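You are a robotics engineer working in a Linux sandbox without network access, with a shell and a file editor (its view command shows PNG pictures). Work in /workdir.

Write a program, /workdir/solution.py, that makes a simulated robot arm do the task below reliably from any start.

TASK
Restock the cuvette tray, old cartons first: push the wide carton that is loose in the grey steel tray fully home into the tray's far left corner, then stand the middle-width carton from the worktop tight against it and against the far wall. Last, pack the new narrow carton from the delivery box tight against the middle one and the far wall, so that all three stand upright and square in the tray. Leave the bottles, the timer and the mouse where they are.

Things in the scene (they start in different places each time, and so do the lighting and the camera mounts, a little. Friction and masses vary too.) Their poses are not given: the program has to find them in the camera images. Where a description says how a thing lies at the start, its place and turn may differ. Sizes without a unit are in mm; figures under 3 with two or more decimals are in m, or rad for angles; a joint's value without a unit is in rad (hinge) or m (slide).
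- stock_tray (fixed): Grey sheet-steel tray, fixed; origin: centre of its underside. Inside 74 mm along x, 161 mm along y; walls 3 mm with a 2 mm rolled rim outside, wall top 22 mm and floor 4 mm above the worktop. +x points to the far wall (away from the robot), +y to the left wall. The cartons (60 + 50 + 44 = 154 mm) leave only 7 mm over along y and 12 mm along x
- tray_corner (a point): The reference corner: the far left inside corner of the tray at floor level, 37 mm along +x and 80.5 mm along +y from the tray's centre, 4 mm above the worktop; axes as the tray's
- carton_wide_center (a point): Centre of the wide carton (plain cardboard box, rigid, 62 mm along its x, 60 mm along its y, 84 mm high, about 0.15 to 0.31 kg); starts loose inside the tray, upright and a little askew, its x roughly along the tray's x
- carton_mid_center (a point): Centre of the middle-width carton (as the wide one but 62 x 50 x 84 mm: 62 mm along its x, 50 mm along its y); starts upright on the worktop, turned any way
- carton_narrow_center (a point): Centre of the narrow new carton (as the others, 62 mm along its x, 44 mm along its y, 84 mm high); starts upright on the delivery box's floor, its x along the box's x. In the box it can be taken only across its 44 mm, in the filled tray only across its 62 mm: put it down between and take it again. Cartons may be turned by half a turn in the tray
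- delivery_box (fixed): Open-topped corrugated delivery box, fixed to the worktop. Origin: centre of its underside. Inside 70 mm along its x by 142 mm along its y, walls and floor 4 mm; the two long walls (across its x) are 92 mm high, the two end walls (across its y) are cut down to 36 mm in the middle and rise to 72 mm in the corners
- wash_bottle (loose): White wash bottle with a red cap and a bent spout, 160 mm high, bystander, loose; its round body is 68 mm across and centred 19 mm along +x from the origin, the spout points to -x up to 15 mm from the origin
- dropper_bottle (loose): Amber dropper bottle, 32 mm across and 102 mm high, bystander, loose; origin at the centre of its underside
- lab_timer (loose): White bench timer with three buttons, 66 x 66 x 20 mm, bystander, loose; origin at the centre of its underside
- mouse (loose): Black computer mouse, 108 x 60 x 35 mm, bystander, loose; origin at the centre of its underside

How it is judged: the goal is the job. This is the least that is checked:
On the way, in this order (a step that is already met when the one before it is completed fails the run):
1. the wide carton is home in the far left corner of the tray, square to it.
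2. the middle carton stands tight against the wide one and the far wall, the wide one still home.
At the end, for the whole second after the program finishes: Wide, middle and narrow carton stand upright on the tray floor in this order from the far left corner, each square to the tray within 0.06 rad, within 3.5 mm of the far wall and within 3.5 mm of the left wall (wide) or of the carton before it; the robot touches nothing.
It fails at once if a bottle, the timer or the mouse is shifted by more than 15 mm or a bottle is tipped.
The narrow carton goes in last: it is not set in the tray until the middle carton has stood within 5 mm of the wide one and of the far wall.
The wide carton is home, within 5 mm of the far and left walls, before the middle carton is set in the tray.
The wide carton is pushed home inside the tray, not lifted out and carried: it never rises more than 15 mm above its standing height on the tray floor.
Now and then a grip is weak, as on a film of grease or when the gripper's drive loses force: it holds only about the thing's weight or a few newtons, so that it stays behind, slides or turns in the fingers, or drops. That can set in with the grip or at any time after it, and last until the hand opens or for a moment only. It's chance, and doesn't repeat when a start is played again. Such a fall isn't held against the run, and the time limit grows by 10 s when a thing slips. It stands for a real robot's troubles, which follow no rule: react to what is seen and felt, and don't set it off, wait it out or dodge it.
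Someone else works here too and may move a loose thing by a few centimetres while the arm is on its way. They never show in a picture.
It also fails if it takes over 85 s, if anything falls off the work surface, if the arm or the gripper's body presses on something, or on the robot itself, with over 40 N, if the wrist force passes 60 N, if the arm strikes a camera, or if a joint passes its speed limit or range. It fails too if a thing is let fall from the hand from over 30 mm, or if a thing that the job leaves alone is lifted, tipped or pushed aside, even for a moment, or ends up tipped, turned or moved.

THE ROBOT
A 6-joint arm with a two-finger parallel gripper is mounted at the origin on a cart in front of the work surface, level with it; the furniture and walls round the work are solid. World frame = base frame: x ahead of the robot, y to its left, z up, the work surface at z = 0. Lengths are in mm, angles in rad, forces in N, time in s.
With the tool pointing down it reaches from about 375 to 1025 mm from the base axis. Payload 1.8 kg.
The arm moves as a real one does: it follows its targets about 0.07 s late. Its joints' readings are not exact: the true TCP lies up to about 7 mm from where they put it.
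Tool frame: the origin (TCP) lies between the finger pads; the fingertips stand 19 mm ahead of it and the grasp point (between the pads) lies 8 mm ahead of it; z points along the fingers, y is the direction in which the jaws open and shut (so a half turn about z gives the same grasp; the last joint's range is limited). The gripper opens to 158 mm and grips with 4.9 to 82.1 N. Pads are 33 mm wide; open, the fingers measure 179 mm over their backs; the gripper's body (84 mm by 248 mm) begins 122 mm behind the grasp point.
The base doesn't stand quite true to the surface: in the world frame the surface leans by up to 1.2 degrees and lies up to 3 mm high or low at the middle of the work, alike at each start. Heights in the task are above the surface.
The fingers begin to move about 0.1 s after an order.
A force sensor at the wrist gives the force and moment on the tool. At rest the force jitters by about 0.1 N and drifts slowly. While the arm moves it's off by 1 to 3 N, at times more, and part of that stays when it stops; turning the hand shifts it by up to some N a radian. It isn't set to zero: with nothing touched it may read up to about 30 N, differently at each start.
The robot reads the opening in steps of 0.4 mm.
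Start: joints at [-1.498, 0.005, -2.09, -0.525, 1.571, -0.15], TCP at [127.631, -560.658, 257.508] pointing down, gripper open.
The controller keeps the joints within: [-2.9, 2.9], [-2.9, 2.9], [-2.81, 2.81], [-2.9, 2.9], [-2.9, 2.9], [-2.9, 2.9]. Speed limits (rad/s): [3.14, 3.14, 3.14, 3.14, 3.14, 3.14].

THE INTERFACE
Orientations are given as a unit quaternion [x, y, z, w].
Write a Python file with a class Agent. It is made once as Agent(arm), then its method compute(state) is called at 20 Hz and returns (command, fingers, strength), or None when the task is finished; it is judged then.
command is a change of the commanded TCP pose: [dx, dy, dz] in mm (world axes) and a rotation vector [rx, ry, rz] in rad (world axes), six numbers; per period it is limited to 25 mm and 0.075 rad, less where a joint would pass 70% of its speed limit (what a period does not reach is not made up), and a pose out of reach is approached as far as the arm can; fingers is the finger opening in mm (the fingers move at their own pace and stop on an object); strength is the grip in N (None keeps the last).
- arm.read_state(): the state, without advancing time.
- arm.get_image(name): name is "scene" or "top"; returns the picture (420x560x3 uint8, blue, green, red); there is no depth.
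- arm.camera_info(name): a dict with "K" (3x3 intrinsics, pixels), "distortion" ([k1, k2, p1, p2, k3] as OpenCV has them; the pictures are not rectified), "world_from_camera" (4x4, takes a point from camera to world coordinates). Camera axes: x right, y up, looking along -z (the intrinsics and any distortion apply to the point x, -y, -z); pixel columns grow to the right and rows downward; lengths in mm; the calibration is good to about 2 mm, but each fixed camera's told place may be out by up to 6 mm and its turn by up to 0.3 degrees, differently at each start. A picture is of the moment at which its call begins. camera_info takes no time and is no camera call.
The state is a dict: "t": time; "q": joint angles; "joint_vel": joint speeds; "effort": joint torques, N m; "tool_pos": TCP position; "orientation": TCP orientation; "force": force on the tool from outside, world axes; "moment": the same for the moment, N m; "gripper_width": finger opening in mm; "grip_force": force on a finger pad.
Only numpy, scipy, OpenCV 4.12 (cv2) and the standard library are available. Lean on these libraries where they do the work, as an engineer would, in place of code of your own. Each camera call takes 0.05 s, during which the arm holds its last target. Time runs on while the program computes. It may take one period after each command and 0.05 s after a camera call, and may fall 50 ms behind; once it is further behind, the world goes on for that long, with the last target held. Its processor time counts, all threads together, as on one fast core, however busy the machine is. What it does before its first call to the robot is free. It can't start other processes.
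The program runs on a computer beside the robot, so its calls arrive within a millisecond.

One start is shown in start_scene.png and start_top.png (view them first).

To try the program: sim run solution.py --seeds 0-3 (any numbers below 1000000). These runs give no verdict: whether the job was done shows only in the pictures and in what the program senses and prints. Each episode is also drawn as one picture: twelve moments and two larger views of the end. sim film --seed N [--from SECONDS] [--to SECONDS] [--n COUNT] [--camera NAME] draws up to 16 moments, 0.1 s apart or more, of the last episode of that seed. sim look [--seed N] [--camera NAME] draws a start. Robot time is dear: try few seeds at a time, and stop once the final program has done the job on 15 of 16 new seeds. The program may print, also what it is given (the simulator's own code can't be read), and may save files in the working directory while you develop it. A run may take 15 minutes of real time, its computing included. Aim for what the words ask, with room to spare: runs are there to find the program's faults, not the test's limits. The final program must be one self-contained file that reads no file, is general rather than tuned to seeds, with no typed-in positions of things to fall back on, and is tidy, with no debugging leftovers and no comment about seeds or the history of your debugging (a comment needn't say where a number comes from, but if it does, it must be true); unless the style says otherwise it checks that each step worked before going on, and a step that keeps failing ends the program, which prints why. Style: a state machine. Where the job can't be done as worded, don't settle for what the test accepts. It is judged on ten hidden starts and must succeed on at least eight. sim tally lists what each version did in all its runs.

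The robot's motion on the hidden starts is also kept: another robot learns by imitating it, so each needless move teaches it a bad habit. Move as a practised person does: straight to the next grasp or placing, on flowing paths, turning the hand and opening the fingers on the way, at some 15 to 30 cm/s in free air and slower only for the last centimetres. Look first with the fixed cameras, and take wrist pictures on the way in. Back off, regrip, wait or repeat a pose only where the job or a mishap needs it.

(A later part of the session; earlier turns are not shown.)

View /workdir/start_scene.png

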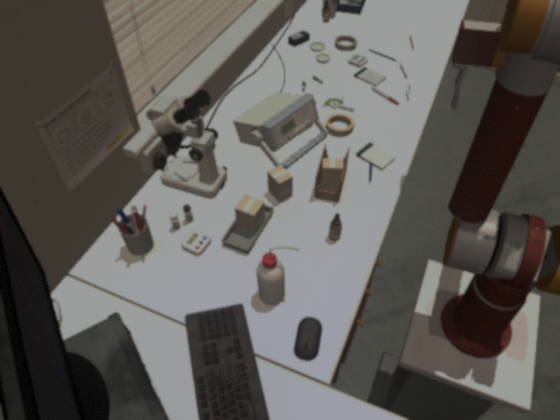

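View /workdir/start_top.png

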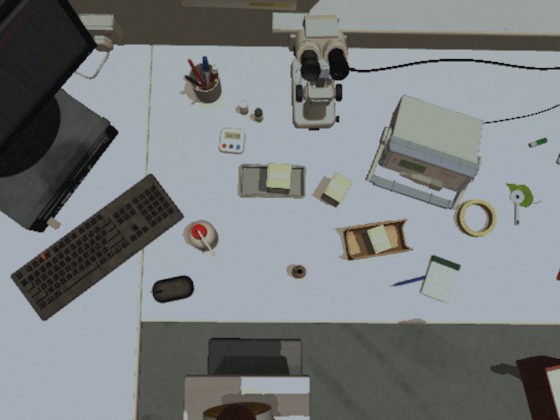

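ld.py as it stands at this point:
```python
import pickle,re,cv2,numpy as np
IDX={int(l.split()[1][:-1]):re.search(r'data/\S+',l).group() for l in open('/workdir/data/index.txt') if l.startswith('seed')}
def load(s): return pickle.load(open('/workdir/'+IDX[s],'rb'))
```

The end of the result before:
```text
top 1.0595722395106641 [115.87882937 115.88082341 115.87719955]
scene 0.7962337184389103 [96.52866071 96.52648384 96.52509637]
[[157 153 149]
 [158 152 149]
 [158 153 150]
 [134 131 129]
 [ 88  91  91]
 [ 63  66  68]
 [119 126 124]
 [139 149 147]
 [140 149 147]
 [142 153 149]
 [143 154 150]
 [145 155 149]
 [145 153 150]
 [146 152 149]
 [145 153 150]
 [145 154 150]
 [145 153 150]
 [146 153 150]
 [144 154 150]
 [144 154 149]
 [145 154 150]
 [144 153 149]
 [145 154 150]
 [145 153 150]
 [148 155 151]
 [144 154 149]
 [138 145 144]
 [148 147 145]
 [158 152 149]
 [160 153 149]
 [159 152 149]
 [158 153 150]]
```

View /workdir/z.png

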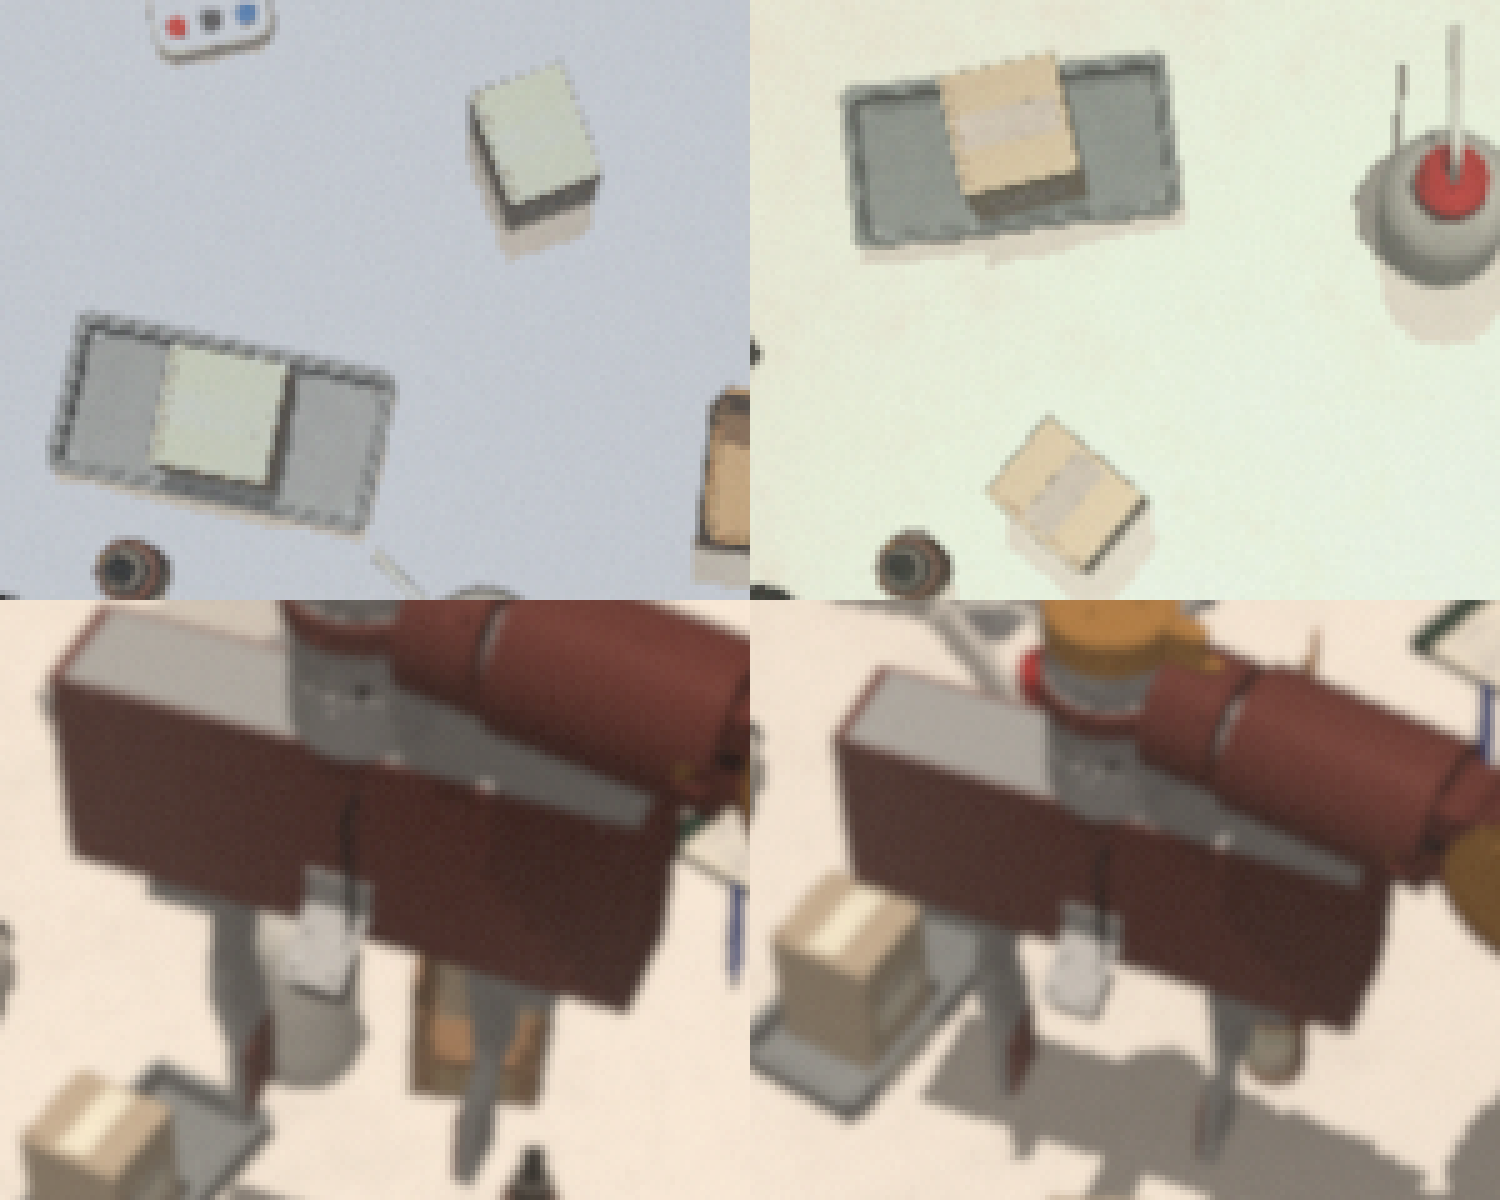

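```bash
cd /workdir; cat > vis.py <<'E'
import itertools
from dataclasses import dataclass, replace

import cv2
import numpy as np
from scipy.optimize import least_squares
from scipy.spatial.transform import Rotation

cv2.setNumThreads(1)

WORK_AREA = (300.0, 780.0, -480.0, 260.0)

def rigid(position, rotvec=(0.0, 0.0, 0.0)):
    pose = np.eye(4)
    pose[:3, :3] = cv2.Rodrigues(np.asarray(rotvec, float))[0]
    pose[:3, 3] = position
    return pose

def level(x, y, z, yaw):
    return rigid((x, y, z), (0.0, 0.0, yaw))

def apply(pose, points):
    return np.asarray(points, float) @ pose[:3, :3].T + pose[:3, 3]

def wrap(angle, period=np.pi):
    return (angle + period / 2) % period - period / 2

@dataclass(frozen=True, eq=False)
class Block:
    size: tuple
    pose: np.ndarray
    look: str = "plain"

    @property
    def xy(self):
        return self.pose[:2, 3]

    @property
    def yaw(self):
        return np.arctan2(self.pose[1, 0], self.pose[0, 0])

    def moved(self, dx=0.0, dy=0.0, turn=0.0, dz=0.0):
        pose = rigid((0, 0, 0), (0, 0, turn)) @ self.pose
        pose[:3, 3] = self.pose[:3, 3] + (dx, dy, dz)
        return replace(self, pose=pose)

    def hides(self, points, eye):
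        inverse = np.linalg.inv(self.pose)
        start = apply(inverse, points)
        ray = apply(inverse, eye) - start + 1e-9
        half = np.array(self.size) / 2
        a, b = (-half - start) / ray, (half - start) / ray
        leave = np.maximum(a, b).min(axis=1)
        return (np.minimum(a, b).max(axis=1) < leave) & (leave > 0)

    def edges(self, eye, spacing):
        """Points on the edges that face the eye: position, direction, a point of the face inside, and sign."""
        half, axes = np.array(self.size) / 2, np.eye(3)
        eye = apply(np.linalg.inv(self.pose), eye)
        rows = []
        for along, i, j in ((0, 2, 1), (1, 2, 0), (2, 0, 1)):
            count = max(int(self.size[along] / spacing), 1)
            if self.size[along] < spacing:
                continue
            steps = np.linspace(-1, 1, count + 2)[1:-1, None] * half[along] * axes[along]
            for si, sj in itertools.product((1, -1), repeat=2):
                seen_i, seen_j = si * eye[i] > half[i], sj * eye[j] > half[j]
                if not (seen_i or seen_j):
                    continue
                face_i, face_j = si * half[i] * axes[i], sj * half[j] * axes[j]
                lid = i == 2 and seen_i
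                sign = EDGE_SIGNS[self.look][2 * lid + (seen_i and seen_j)]
                if sign is not None:
                    row = np.tile(np.r_[face_i + face_j, axes[along], face_i if seen_i else face_j, sign], (count, 1))
                    row[:, :3] += steps
                    row[:, 6:9] += steps
                    rows.append(row)
        rows = np.vstack(rows)
        return rows[:, :3], rows[:, 3:6], rows[:, 6:9], rows[:, 9]

# side outline, side/side crease, lid outline, lid/side crease
EDGE_SIGNS = {"carton": (1, None, 0, -1), "plain": (1, None, 1, None), "hand": (1, None, 1, -1)}

class Camera:
    def __init__(self, name, info, table_from_world):
        self.name, self.K = name, np.array(info["K"])
        self.told = table_from_world @ np.array(info["world_from_camera"]) @ np.diag([1.0, -1.0, -1.0, 1.0])
        self.maps = cv2.initUndistortRectifyMap(self.K, np.array(info["distortion"]), None, self.K, (560, 420), cv2.CV_32FC1)
        self.mixer = None
        self.correct(np.zeros(6))

    def correct(self, error):
        self.error = np.array(error)
        pose = self.told @ rigid(error[:3], error[3:])
        self.eye, self.P = pose[:3, 3], self.K @ np.linalg.inv(pose)[:3]

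    def project(self, points):
        return cv2.perspectiveTransform(np.asarray(points, float).reshape(-1, 1, 3), self.P)[:, 0]

    def plan_view(self, image, frame, shape):
        H = (self.P @ frame)[:, [0, 1, 3]]
        return cv2.warpPerspective(image, H, shape[::-1], flags=cv2.INTER_LINEAR | cv2.WARP_INVERSE_MAP, borderMode=cv2.BORDER_REPLICATE)

    def develop(self, raw):
        image = cv2.remap(raw.astype(np.float32), *self.maps, cv2.INTER_LINEAR, borderMode=cv2.BORDER_REPLICATE)
        if self.mixer is None:
            x0, x1, y0, y1 = WORK_AREA
            frame = level(x0, y0, 0, 0) @ np.diag([8.0, 8.0, 1.0, 1.0])
            white = np.median(self.plan_view(image, frame, (int(y1 - y0) // 8, int(x1 - x0) // 8)), axis=(0, 1))
            self.mixer = np.array([[1 / 3, 1 / 3, 1 / 3], [-1.5, 0, 1.5], [1, -2, 1]]) / white
        return cv2.transform(image, self.mixer)

@dataclass
class Picture:
    camera: Camera
    image: np.ndarray
    robot: tuple = ()
    hand: Block = None

def soft(strength, knee=0.06):
    return strength / (strength + knee)

@dataclass
class Matches:
    camera: Camera
    points: np.ndarray
    normals: np.ndarray
    levels: np.ndarray
    weights: np.ndarray
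    support: np.ndarray

    def misfit(self, block):
        if not len(self.points):
            return np.zeros(0)
        pixels = self.camera.project(apply(block.pose, self.points))
        return self.weights * ((pixels * self.normals).sum(axis=1) - self.levels)

def match_edges(picture, block, others, reach, spacing=8.0):
    camera = picture.camera
    points, along, inside, sign = block.edges(camera.eye, spacing)
    world = apply(block.pose, points)
    seen = np.ones(len(points), bool)
    for other in (*others, *picture.robot):
        seen &= ~other.hides(world, camera.eye)
    pixels = camera.project(world)
    tangent = camera.project(apply(block.pose, points + along)) - pixels
    scale = np.linalg.norm(tangent, axis=1)
    seen &= (scale > 0.15) & (pixels > 3).all(axis=1) & (pixels < (556, 416)).all(axis=1)
    if not seen.any():
        return Matches(camera, points[:0], *[np.zeros(0)] * 4)
    tangent /= scale[:, None]
    normal = tangent[:, ::-1] * (1, -1)
    normal *= np.sign(((pixels - camera.project(apply(block.pose, inside))) * normal).sum(axis=1))[:, None]
    points, pixels, tangent, normal, sign = (a[seen] for a in (points, pixels, tangent, normal, sign))
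    offsets = np.arange(-reach - 1, reach + 1.01, 0.5)
    line = pixels[:, None] + offsets[:, None] * normal[:, None]
    profile = sum(cv2.remap(picture.image, (line + s * tangent[:, None]).astype(np.float32), None, cv2.INTER_LINEAR)
                  for s in (-1.2, 0.0, 1.2)) / 3
    slope = profile[:, 2:] - profile[:, :-2]
    strength = np.linalg.norm(slope, axis=2) * np.where(slope[..., 0] * sign[:, None] < 0, 0.1, 1.0)
    before, middle, after = strength[:, :-2], strength[:, 1:-1], strength[:, 2:]
    offsets = offsets[2:-2]
    merit = soft(middle) * ((middle >= before) & (middle >= after))
    pick = np.arange(len(points)), np.argmax(merit * np.exp(-0.5 * (offsets / reach) ** 2), axis=1)
    bend = np.minimum(before[pick] - 2 * middle[pick] + after[pick], -1e-6)
    offset = offsets[pick[1]] + 0.25 * np.clip((before[pick] - after[pick]) / bend, -1, 1)
    return Matches(camera, points, normal, (pixels * normal).sum(axis=1) + offset, merit[pick],
                   merit[pick] * np.exp(-0.5 * (offset / 0.7) ** 2))

def solve(residuals, start, scale):
    return least_squares(residuals, start, x_scale=scale, loss="cauchy", f_scale=0.35, max_nfev=5, xtol=1e-3, ftol=1e-3).x

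def fit_block(pictures, block, others=(), reaches=(3.0, 1.5)):
    for reach in reaches:
        found = [match_edges(p, block, others, reach) for p in pictures]
        def residuals(v):
            trial = block.moved(*v)
            return np.concatenate([m.misfit(trial) for m in found] + [v / (30.0, 30.0, 0.6)])
        block = block.moved(*solve(residuals, np.zeros(3), (2.0, 2.0, 0.05)))
    return block, np.concatenate([match_edges(p, block, others, 1.5).support for p in pictures])

def find_rectangles(pictures, size, height, area, yaws, count, cell=2.5):
    """Likely places (x, y, yaw) of a level rectangle's outline."""
    x0, x1, y0, y1 = area
    centre = ((x0 + x1) / 2, (y0 + y1) / 2)
    found = []
    for yaw in yaws:
        c, s = abs(np.cos(yaw)), abs(np.sin(yaw))
        extent = np.array([[c, s], [s, c]]) @ (x1 - x0, y1 - y0) + np.array(size) + 4 * cell
        cols, rows = (extent / cell).astype(int)
        frame = level(*centre, height, yaw) @ rigid((*(-extent / 2), 0)) @ np.diag([cell, cell, 1.0, 1.0])
        nx, ny = np.round(np.array(size) / cell).astype(int)
        ex = ey = 0
        for picture in pictures:
            view = picture.camera.plan_view(picture.image, frame, (rows, cols))
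            gx, gy = (np.sqrt(cv2.transform(cv2.Sobel(view, -1, *d, scale=0.125) ** 2, np.ones((1, 3)))) for d in ((1, 0), (0, 1)))
            total = gx + gy + 0.04
            ex, ey = ex + gx / total, ey + gy / total
        ex, ey = cv2.blur(ex - 0.5 * ey, (1, ny)), cv2.blur(ey - 0.5 * ex, (nx, 1))
        mx, my = nx // 2, ny // 2
        sides = np.array([ex[my:rows - ny + my, :-nx], ex[my:rows - ny + my, nx:], ey[:-ny, mx:cols - nx + mx], ey[ny:, mx:cols - nx + mx]])
        score = sides.mean(axis=0) + 0.5 * sides.min(axis=0)
        r, c = np.nonzero(score == cv2.dilate(score, np.ones((7, 7))))
        x, y, _ = apply(frame, np.c_[c + nx / 2, r + ny / 2, 0 * c]).T
        keep = (x > x0) & (x < x1) & (y > y0) & (y < y1)
        found.append(np.c_[score[r, c], x, y, 0 * x + yaw][keep])
    found = np.vstack(found)
    found = found[np.argsort(-found[:, 0])]
    best = []
    while len(found) and len(best) < count:
        best.append(found[0])
        found = found[(np.hypot(*(found[:, 1:3] - found[0, 1:3]).T) > 10) | (np.abs(wrap(found[:, 3] - found[0, 3])) > 0.3)]
    return best
E
cat > t1.py <<'E'
from vis import *
from ld import *
import time
np.set_printoptions(precision=2,suppress=True,linewidth=200)
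out=[];o2=[]
for s in range(16):
    d=load(s); cams={n:Camera(n,d[n][0],np.eye(4)) for n in ('top','scene')}
    pics={n:Picture(c,c.develop(d[n][1][0])) for n,c in cams.items()}
    t=time.process_time()
    r=find_rectangles([pics['top']],(84,171),21,WORK_AREA,np.arange(-.45,.46,.075),3)
    m=find_rectangles(list(pics.values()),(62,50),84,WORK_AREA,np.arange(0,np.pi,np.pi/18),4)
    print(s,np.array(r).ravel(),'|',np.array(m).ravel(),round(time.process_time()-t,2))
    im=pics['top'].image[80:320,160:440]
    out.append(np.clip(im[...,1]/np.maximum(im[...,0],.1)*150+80,0,255).astype(np.uint8))
    o2.append(np.clip(im[...,0]*200,0,255).astype(np.uint8))
cv2.imwrite('z.png',cv2.vconcat([cv2.hconcat(out[i:i+4]+o2[i:i+2]) for i in (0,4,8,12)]))
E
python3 t1.py
```

View /workdir/z.png

```text
0 [   0.78  663.46  -81.55   -0.22    0.62  524.19 -303.12    0.23    0.53  656.21 -113.23   -0.22] | [  1.17 457.36  86.57   1.92   1.11 663.84 -59.03   1.4    1.06 651.53 -56.86   1.4    1.01 658.55 -58.75   2.97] 0.15
1 [   0.75  687.53  -19.52    0.23    0.64  492.33 -237.17    0.3     0.5   494.42 -249.05    0.38] | [   1.4   468.19   35.16    0.87    1.18  490.45 -234.37    0.52    1.16  474.8  -192.02    0.35    1.16  692.05  -38.57    0.17] 0.15
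2 [   0.8   548.63   28.05   -0.15    0.76  550.87   42.88   -0.15    0.73  409.27 -226.83    0.23] | [   1.3   408.16 -213.61    0.35    1.02  536.39   56.77    1.22    1.01  394.86 -167.13    0.17    0.99  421.21 -258.95    0.17] 0.16
3 [   0.97  513.    -98.      0.      0.71  487.93 -271.8     0.08    0.62  490.25 -296.74    0.15] | [   1.33  390.19 -165.17    1.05    1.32  486.78 -283.43    0.35    1.18  480.59 -235.78    0.17    1.17  527.5  -112.25    1.57] 0.14
4 [   0.79  567.37  -15.24   -0.15    0.61  527.46 -319.33    0.38    0.48  518.3  -296.07    0.38] | [   1.54  617.3  -206.33    2.97    1.13  552.17  -31.45    1.22    1.12  567.5   -32.46    2.79    1.11  523.95 -307.4     0.52] 0.14
5 [   0.91  622.74   44.29   -0.07    0.56  525.71 -336.86    0.45    0.49  526.96 -324.9     0.38] | [   1.54  498.57 -108.43    0.52    1.31  520.85 -318.88    0.7     1.26  622.34   23.79    2.97    1.14  615.31   25.68    1.4 ] 0.14
6 [   0.77  517.99   42.79   -0.15    0.59  494.49 -294.55   -0.07    0.48  492.94 -281.9    -0.07] | [   1.45  668.07 -116.35    0.35    1.4   495.25 -272.5     0.      1.21  523.42   38.69    2.97    1.12  492.75 -232.5     0.  ] 0.15
7 [   0.83  671.42  -46.13   -0.15    0.59  480.93 -337.65    0.38    0.47  472.37 -312.65    0.45] | [   1.3   657.5   -29.75    1.57    1.15  452.61 -277.25    0.35    1.15  670.    -29.75    1.57    1.13  599.51 -292.05    0.7 ] 0.14
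8 [   0.82  586.84    1.04    0.15    0.61  477.01 -345.44   -0.15    0.57  477.32 -356.96   -0.22] | [   1.51  471.74  -92.16    2.27    1.38  472.75 -357.5     0.      1.05  592.75  -17.5     0.      1.04  595.    -14.75    1.57] 0.15
9 [   0.83  640.15  -33.89    0.15    0.62  625.63  -35.82    0.08    0.49  651.74 -110.52    0.15] | [   1.37  392.38 -234.1     0.87    1.21  414.19  121.9     2.62    1.19  427.54 -269.9     0.7     1.09  396.49 -221.02    2.44] 0.14
10 [   0.93  616.81  -22.71   -0.15    0.58  440.13 -271.6    -0.15    0.5   443.23 -259.39   -0.22] | [   1.5   442.34  -61.25    2.97    1.18  597.5   -59.75    1.57    1.16  440.25 -262.5     0.      1.14  612.75  -62.5     0.  ] 0.14
11 [   0.83  466.12  -69.72   -0.22    0.7   462.78  -84.34   -0.22    0.61  489.88 -289.19   -0.07] | [   1.36  596.97 -247.02    1.05    1.13  489.7  -287.48    0.17    1.13  471.38  -48.02    2.79    1.08  455.42  -41.46    1.22] 0.14
12 [   0.79  620.36  -79.38   -0.22    0.56  403.84 -257.84    0.38    0.46  394.69 -234.57    0.38] | [   1.61  439.45   89.28    0.7     1.37  404.67 -260.8     0.52    1.18  624.23  -80.63    2.97    1.09  607.79  -74.54    1.4 ] 0.15
13 [   0.82  665.07   39.85    0.08    0.54  494.97 -376.69    0.45    0.49  649.22   35.82    0.23] | [   1.45  477.7     7.6     0.87    1.14  497.7  -380.74    0.7     1.1   650.82   28.04    1.75    1.01  639.5    86.71    0.17] 0.16
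14 [   0.85  667.38   53.66    0.15    0.63  568.74 -341.83   -0.38    0.56  555.45 -337.11   -0.3 ] | [   1.58  427.01  122.43    2.79    1.25  556.49 -335.23    2.97    1.22  635.9    40.64    1.75    1.17  669.47   46.3     0.17] 0.14
15 [   0.78  656.19   37.08   -0.15    0.57  530.03 -189.36    0.38    0.5   535.83 -200.16    0.3 ] | [   1.57  477.67  107.41    1.22    1.54  521.83 -178.72    0.52    1.25  542.09 -223.4     0.35    1.25  648.41   -1.12    2.97] 0.14
```

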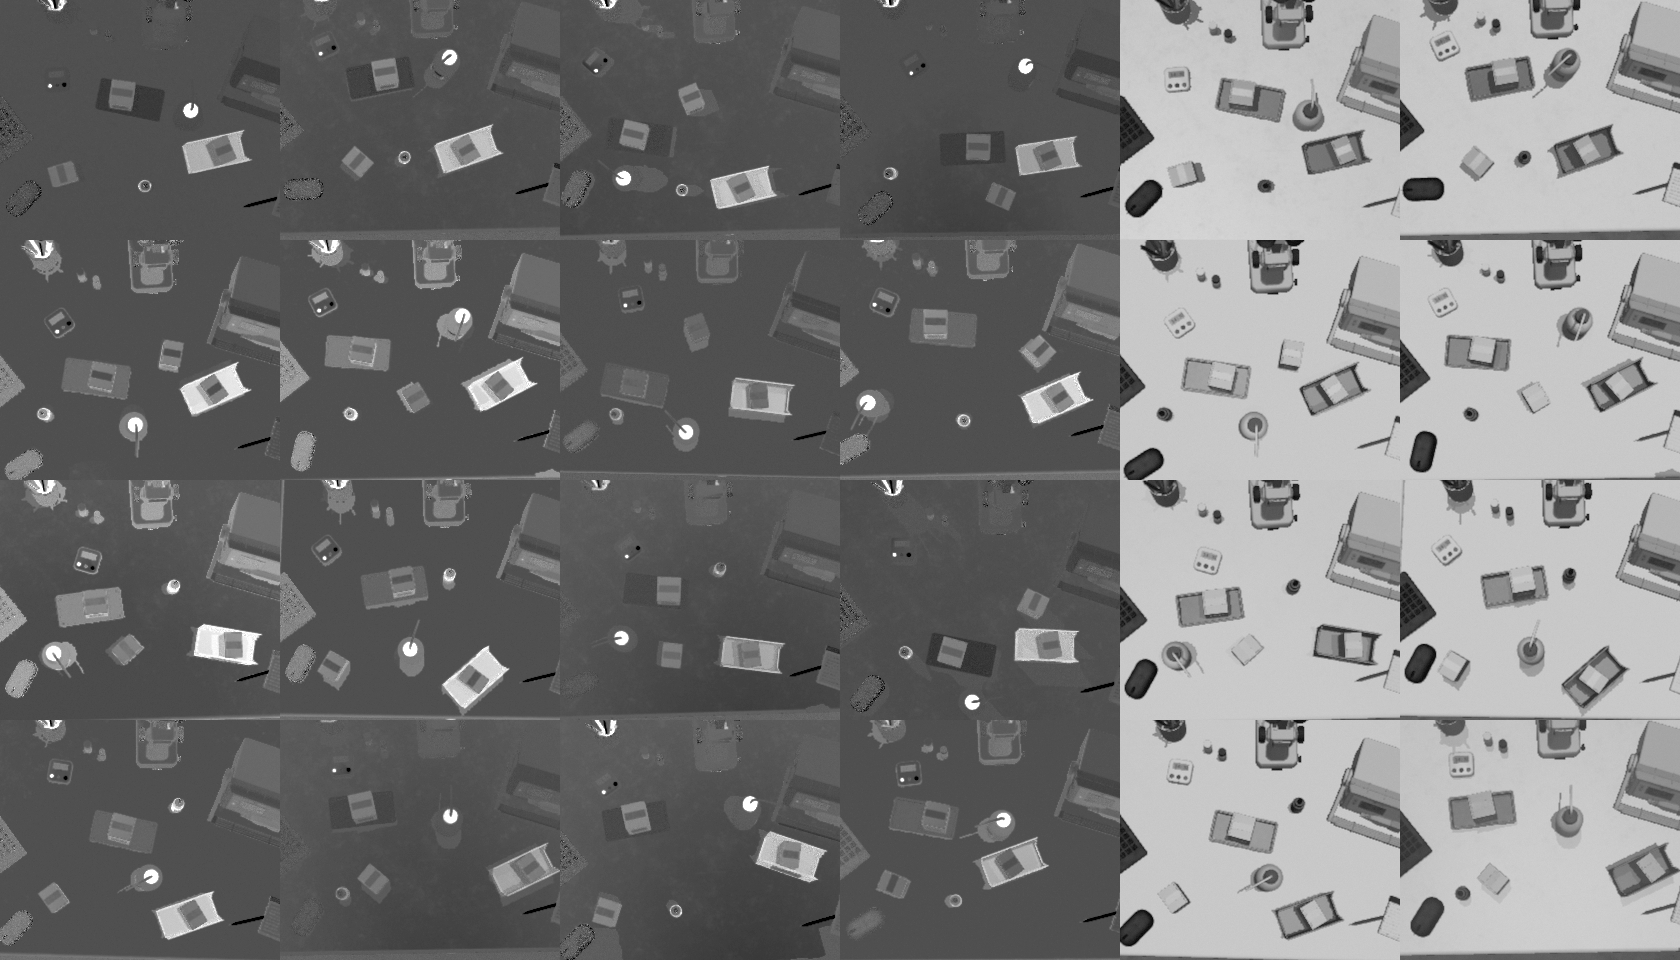

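```bash
cd /workdir; python3 - <<'E'
s=open('vis.py').read()
s=s.replace('''                if not (seen_i or seen_j):
                    continue
''','''                cut_down = self.look == "box" and along == 0 and si > 0
                if cut_down or not (seen_i or seen_j):
                    continue
''')
s=s.replace('''"hand": (1, None, 1, -1)}''','''"box": (1, None, 1, None), "hand": (1, None, 1, -1)}''')
s+='''

TRAY_OUTSIDE = (83.0, 170.0, 21.0)
TRAY_INSIDE = (74.0, 161.0)
TRAY_FLOOR, TRAY_WALL = 4.0, 22.0
BOX_OUTSIDE = (78.0, 150.0, 92.0)
BOX_FLOOR, BOX_END_WALL = 4.0, 36.0
CARTONS = {"wide": (62.0, 60.0, 84.0), "middle": (62.0, 50.0, 84.0), "narrow": (62.0, 44.0, 84.0)}
CAP_HEIGHT = 135.0

class Failure(Exception):
    pass

def standing(size, x, y, yaw, floor=0.0, look="plain"):
    return Block(tuple(size), level(x, y, floor + size[2] / 2, yaw), look)

def walls(block, thickness, end_height):
    sx, sy, sz = block.size
    return [Block(size, block.pose @ rigid(np.multiply(place, (side, side, 1))))
            for size, place in (((thickness, sy, sz), ((sx - thickness) / 2, 0, 0)),
                                ((sx, thickness, end_height), (0, (sy - thickness) / 2, (end_height - sz) / 2)))
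            for side in (1, -1)]

def around(xy, radius):
    return xy[0] - radius, xy[0] + radius, xy[1] - radius, xy[1] + radius

def plan_of(picture, height, cell=2.0):
    x0, x1, y0, y1 = WORK_AREA
    frame = level(x0, y0, height, 0) @ np.diag([cell, cell, 1.0, 1.0])
    return picture.camera.plan_view(picture.image, frame, (int((y1 - y0) / cell), int((x1 - x0) / cell))), frame

def largest_patch(mask, frame, what):
    mask = cv2.morphologyEx(mask.astype(np.uint8), cv2.MORPH_CLOSE, np.ones((5, 5)))
    outlines = cv2.findContours(mask, cv2.RETR_EXTERNAL, cv2.CHAIN_APPROX_NONE)[0]
    if not outlines:
        raise Failure(f"cannot see {what}")
    outline = max((cv2.convexHull(o) for o in outlines), key=cv2.contourArea)[:, 0]
    return apply(frame, np.c_[outline, 0 * outline[:, 0]])[:, :2].astype(np.float32)

def covers(block, xy, margin=0.0):
    local = apply(np.linalg.inv(block.pose), (*xy, block.pose[2, 3]))
    return bool((np.abs(local[:2]) < np.array(block.size[:2]) / 2 + margin).all())

class World:
    def __init__(self, top, scene):
        self.things = {}
        view, frame = plan_of(top, CAP_HEIGHT)
        light, warm, purple = view.transpose(2, 0, 1)
        cap = largest_patch((warm > 0.8 * light) & (purple > 0.7 * light) & (light > 0.2), frame, "the wash bottle")
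        self.things["bottle"] = standing((62, 62, 150), *cv2.minEnclosingCircle(cap)[0], 0.0)

        view, frame = plan_of(top, BOX_OUTSIDE[2] * 0.7)
        light, warm, purple = view.transpose(2, 0, 1)
        centre, (a, b), angle = cv2.minAreaRect(largest_patch((warm > 0.55 * light) & (purple < 0.5 * light) & (light > 0.15), frame, "the delivery box"))
        box = standing(BOX_OUTSIDE, *centre, wrap(np.radians(angle) + (a > b) * np.pi / 2), look="box")
        self.things["box"] = fit_block([top], box, reaches=(4.0, 2.5, 1.5))[0]

        places = find_rectangles([top], TRAY_OUTSIDE[:2], TRAY_OUTSIDE[2], WORK_AREA, np.arange(-0.6, 0.61, 0.075), 8)
        place = next(p for p in places if not covers(box, p[1:3], 30))
        self.things["tray"] = fit_block([top], standing(TRAY_OUTSIDE, *place[1:]))[0]
        self.align(scene)
        self.adjust([top, scene], (2.5,))
        for name, home in (("wide", "tray"), ("narrow", "box"), ("middle", None)):
            self.things[name] = self.search(name, [top, scene], home)
        self.adjust([top, scene], (2.5, 1.5))

    def screens(self, name):
        blocks = []
        for other, block in self.things.items():
            if other != name:
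                blocks += walls(block, 4.0, BOX_END_WALL if other == "box" else TRAY_WALL) if other in ("box", "tray") else [block]
        return blocks

    def search(self, name, pictures, home):
        size = CARTONS[name]
        if home:
            area, yaws = around(self.things[home].xy, 60), self.things[home].yaw + np.arange(-0.24, 0.25, 0.12)
        else:
            area, yaws = WORK_AREA, np.arange(0, np.pi, np.pi / 18)
        floor = TRAY_FLOOR if home else 0.0
        places = find_rectangles(pictures, size[:2], floor + size[2], area, yaws, 4 if home else 30)
        if home is None:
            places = [p for p in places if not any(covers(self.things[n], p[1:3], 25) for n in ("tray", "box"))][:5]
        fits = [fit_block(pictures, standing(size, *p[1:], floor, "carton"), self.screens(name)) for p in places]
        self.dbg = getattr(self,'dbg',[])+[sorted([(round(f[1].mean(),2),)+tuple(f[0].xy.round().astype(int).tolist()) for f in fits])[::-1]]
        return max(fits, key=lambda fit: fit[1].mean())[0]

    def align(self, picture):
        """Turns the picture's camera so that the outlines of the tray and the box fall on its edges."""
        camera = picture.camera
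        shifts = np.array(list(itertools.product(range(-10, 11), repeat=2)))
        score = 0
        for name in ("tray", "box"):
            block = self.things[name]
            found = match_edges(picture, block, self.screens(name), 1.5, 4.0)
            at = camera.project(apply(block.pose, found.points)) + shifts[:, None]
            outside, inside = (cv2.remap(picture.image, (at + s * found.normals).astype(np.float32), None, cv2.INTER_LINEAR)[..., 0] for s in (1, -1))
            score = score + np.tanh(4 * (outside - inside)).sum(axis=1)
        du, dv = shifts[np.argmax(score)] / camera.K[0, 0]
        self.sh=shifts[np.argmax(score)]
        camera.correct(camera.error + (0, 0, 0, dv, -du, 0))

    def adjust(self, pictures, reaches):
        cameras = [p.camera for p in pictures]
        names = [n for n in self.things if n != "bottle"]
        spread = np.tile([3.5, 3.5, 3.5, 0.003, 0.003, 0.003], 2)
        for reach in reaches:
            found = [[match_edges(p, self.things[n], self.screens(n), reach) for p in pictures] for n in names]
            def residuals(v):
                for camera, error in zip(cameras, v[:12].reshape(2, 6)):
                    camera.correct(error)
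                blocks = [self.things[n].moved(*move) for n, move in zip(names, v[12:].reshape(-1, 3))]
                return np.concatenate([m.misfit(b) for b, ms in zip(blocks, found) for m in ms] + [np.tile(0.2 * v[:12] / spread, 9)])
            v = solve(residuals, np.r_[cameras[0].error, cameras[1].error, np.zeros(3 * len(names))], np.r_[spread, np.tile((2.0, 2.0, 0.05), len(names))])
            self.res=residuals(v)
            for n, move in zip(names, v[12:].reshape(-1, 3)):
                self.things[n] = self.things[n].moved(*move)
'''
open('vis.py','w').write(s)
E
cat > draw.py <<'E'
import cv2,numpy as np
def draw(V,pic,blocks,screens,centre,half=(80,60),f=4):
    c=pic.camera; u,v=c.project(centre)[0].astype(int); u0,v0=u-half[0],v-half[1]
    im=cv2.transform(pic.image,np.linalg.inv(np.array([[1/3,1/3,1/3],[-1.5,0,1.5],[1,-2,1]])))*200
    im=np.clip(cv2.warpAffine(im,np.array([[f,0,-u0*f],[0,f,-v0*f]],float),(half[0]*2*f,half[1]*2*f),flags=cv2.INTER_CUBIC),0,255).astype(np.uint8)
    for b,sc in zip(blocks,screens):
        m=V.match_edges(pic,b,sc,1.5)
        if len(m.points)==0: continue
        for p,s in zip(c.project(V.apply(b.pose,m.points)),m.support):
            cv2.circle(im,tuple(((p-(u0,v0))*f).round().astype(int).tolist()),1,(0,255,0) if s>.3 else (0,0,255),-1)
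    return im
E
cat > t2.py <<'E'
import vis as V
from vis import *
from ld import *
from draw import draw
import time
np.set_printoptions(precision=2,suppress=True,linewidth=200)
out=[]
for s in range(16):
    d=load(s); cams={n:Camera(n,d[n][0],np.eye(4)) for n in ('top','scene')}
    pics=[Picture(c,c.develop(d[n][1][0])) for n,c in cams.items()]
    t=time.process_time(); w=World(*pics)
    print(s,round(time.process_time()-t,2),w.sh,[c.error*[1,1,1,1e3,1e3,1e3] for c in cams.values()],np.median(abs(w.res)).round(2))
    print('    ',str([[tuple(float(y) for y in x) for x in q[:3]] for q in w.dbg]).replace('.0,',',').replace('.0)',')'))
    ns=[n for n in w.things if n!='bottle']
    out.append(cv2.hconcat([draw(V,p,[w.things[n] for n in ns],[w.screens(n) for n in ns],(540,-120,40),(130,85),3) for p in pics]))
for k in range(4): cv2.imwrite('z%d.png'%k,cv2.vconcat(out[4*k:4*k+4]))
E
python3 t2.py
```

View /workdir/z0.png

```text
0 0.53 [3 2] [array([ 2.67,  2.54,  2.85, -0.13,  2.46, -0.03]), array([-3.3 ,  0.72, -1.34,  7.42, -1.66, -0.81])] 0.11
     [[(0.58, 666, -60), (0.3, 645, -57), (0.27, 688, -63)], [(0.57, 522, -309), (0.3, 502, -318), (0.29, 508, -268)], [(0.47, 461, 87), (0.32, 469, 67), (0.3, 456, 107)]]
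1 0.71 [-2 -1] [array([ 1.38, -0.97, -1.09,  3.25,  2.66, -0.57]), array([ 0.14, -0.44, -5.35,  1.43,  2.45, -0.9 ])] 0.13
     [[(0.52, 690, -37), (0.36, 667, 21), (0.3, 670, -41)], [(0.39, 492, -234), (0.33, 492, -234), (0.32, 472, -189)], [(0.59, 469, 35), (0.59, 469, 35), (0.21, 453, 29)]]
2 0.77 [0 6] [array([-0.11,  0.98,  1.42, -0.54,  2.04,  0.11]), array([-1.11, -2.24, -4.71,  8.31,  0.26, -1.57])] 0.1
     [[(0.39, 553, 56), (0.39, 552, 48), (0.24, 530, 54)], [(0.38, 408, -213), (0.25, 388, -222), (0.23, 422, -260)], [(0.44, 641, -96), (0.25, 622, -103), (0.24, 440, 74)]]
3 0.72 [-2  1] [array([ 0.05, -0.38,  1.77, -1.51,  1.36,  0.27]), array([ 0.51, -2.39, -4.87,  1.  ,  4.54, -2.8 ])] 0.13
     [[(0.61, 513, -113), (0.61, 513, -113), (0.3, 504, -52)], [(0.57, 487, -288), (0.32, 480, -235), (0.31, 466, -297)], [(0.65, 388, -167), (0.65, 388, -167), (0.38, 396, -164)]]
4 0.7 [-2 -1] [array([ 1.07, -1.42, -2.04,  3.19,  1.11, -0.31]), array([ 0.52, -0.62, -6.34,  0.33,  0.47,  0.39])] 0.1
     [[(0.57, 568, -32), (0.56, 568, -32), (0.31, 548, -27)], [(0.6, 527, -307), (0.59, 527, -307), (0.32, 541, -352)], [(0.69, 620, -208), (0.69, 620, -208), (0.34, 599, -203)]]
5 0.69 [-3  0] [array([ 0.02, -1.93, -0.54,  1.75,  2.73, -0.81]), array([  1.53,  -1.35, -10.61,   0.92,   1.44,   0.71])] 0.12
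     [[(0.63, 621, 24), (0.62, 621, 24), (0.32, 600, 29)], [(0.66, 520, -320), (0.46, 537, -306), (0.37, 497, -282)], [(0.67, 497, -110), (0.52, 687, -231), (0.28, 674, -195)]]
6 0.79 [-2  0] [array([ 0.59, -1.91, -1.8 ,  1.92,  1.8 ,  1.69]), array([ 1.17, -0.98, -7.79,  2.69,  1.86, -5.74])] 0.12
     [[(0.57, 521, 38), (0.32, 502, 41), (0.21, 482, 45)], [(0.57, 494, -277), (0.39, 494, -233), (0.24, 485, -321)], [(0.64, 669, -119), (0.6, 404, -97), (0.53, 407, -99)]]
7 0.71 [2 2] [array([ 0.64,  0.95,  1.57, -0.33,  2.39,  1.66]), array([-1.04, -1.28, -2.01,  6.35, -0.43, -5.43])] 0.14
     [[(0.58, 673, -30), (0.57, 673, -30), (0.29, 651, -30)], [(0.58, 479, -332), (0.36, 453, -279), (0.32, 496, -320)], [(0.62, 599, -291), (0.36, 614, -276), (0.34, 475, 126)]]
8 0.67 [-2 -1] [array([ 0.83, -2.05, -0.42,  1.61,  1.2 ,  1.27]), array([ 1.2 , -0.42, -8.32,  0.41,  2.04, -2.76])] 0.11
     [[(0.6, 593, -18), (0.32, 572, -19), (0.31, 575, 41)], [(0.62, 473, -360), (0.62, 472, -360), (0.36, 451, -359)], [(0.67, 471, -94), (0.66, 471, -94), (0.4, 472, -86)]]
9 0.79 [3 3] [array([ 2.19,  1.91, -1.2 , -1.03,  3.5 , -0.62]), array([-3.19, -1.12, -4.86,  7.72,  0.45, -2.  ])] 0.13
     [[(0.6, 641, -58), (0.38, 619, -63), (0.29, 614, -1)], [(0.68, 391, -238), (0.41, 378, -255), (0.4, 365, -200)], [(0.59, 420, 115), (0.44, 461, -90), (0.36, 455, -72)]]
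10 0.67 [0 1] [array([ 0.66,  0.12, -1.19, -0.03,  0.91,  0.75]), array([-0.53, -1.02, -2.14,  2.07,  1.55, -6.39])] 0.12
     [[(0.53, 612, -60), (0.5, 612, -61), (0.29, 591, -59)], [(0.48, 439, -261), (0.46, 439, -261), (0.34, 451, -213)], [(0.54, 443, -64), (0.53, 443, -64), (0.31, 368, 196)]]
11 0.68 [-1 -1] [array([ 0.34, -0.37,  0.9 ,  0.48,  1.75, -0.5 ]), array([  0.32,  -0.89, -17.66,   0.67,   1.6 ,  -0.54])] 0.1
     [[(0.49, 471, -49), (0.47, 471, -48), (0.29, 449, -43)], [(0.51, 489, -290), (0.36, 488, -291), (0.33, 467, -293)], [(0.58, 597, -252), (0.35, 595, -244), (0.3, 606, -233)]]
12 0.74 [ 0 -1] [array([ 1.93,  0.99,  0.36,  1.29,  3.99, -0.92]), array([-1.59, -0.56, -3.89,  1.39,  1.58, -1.49])] 0.12
     [[(0.61, 624, -79), (0.32, 601, -135), (0.31, 603, -73)], [(0.61, 406, -263), (0.39, 416, -257), (0.39, 390, -202)], [(0.61, 440, 90), (0.61, 439, 89), (0.4, 496, -147)]]
13 0.77 [4 0] [array([ 0.89,  1.24,  0.72, -0.53,  1.88,  3.58]), array([-1.44, -0.43, -1.  ,  1.96, -2.74, -4.23])] 0.12
     [[(0.53, 669, 36), (0.3, 647, 32), (0.22, 648, 94)], [(0.47, 499, -377), (0.42, 514, -366), (0.24, 524, -413)], [(nan, 630, -187), (0.65, 483, 12), (0.28, 469, -5)]]
14 0.75 [-2  1] [array([ 3.65, -1.  ,  0.34,  0.84,  2.43,  0.3 ]), array([-0.31,  1.33, -8.43,  5.79,  3.61, -5.85])] 0.11
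     [[(0.46, 667, 47), (0.46, 667, 47), (0.31, 649, 99)], [(0.52, 556, -335), (0.4, 578, -338), (0.32, 535, -332)], [(0.45, 426, 123), (0.24, 406, 130), (0.2, 413, 123)]]
15 0.73 [1 1] [array([ 1.39,  0.65,  1.51, -0.06,  4.82,  0.58]), array([-1.  , -1.43, -6.  ,  4.87,  0.72, -3.25])] 0.14
     [[(0.55, 646, 0), (0.31, 626, 5), (0.25, 608, 9)], [(0.59, 522, -182), (0.37, 504, -140), (0.27, 522, -185)], [(0.52, 477, 105), (0.43, 621, -172), (0.4, 623, -164)]]
/workdir/vis.py:299: RuntimeWarning: Mean of empty slice.
  self.dbg = getattr(self,'dbg',[])+[sorted([(round(f[1].mean(),2),)+tuple(f[0].xy.round().astype(int).tolist()) for f in fits])[::-1]]
numpy/_core/_methods.py:144: RuntimeWarning: invalid value encountered in scalar divide
  ret = ret.dtype.type(ret / rcount)
/workdir/vis.py:300: RuntimeWarning: Mean of empty slice.
  return max(fits, key=lambda fit: fit[1].mean())[0]
```

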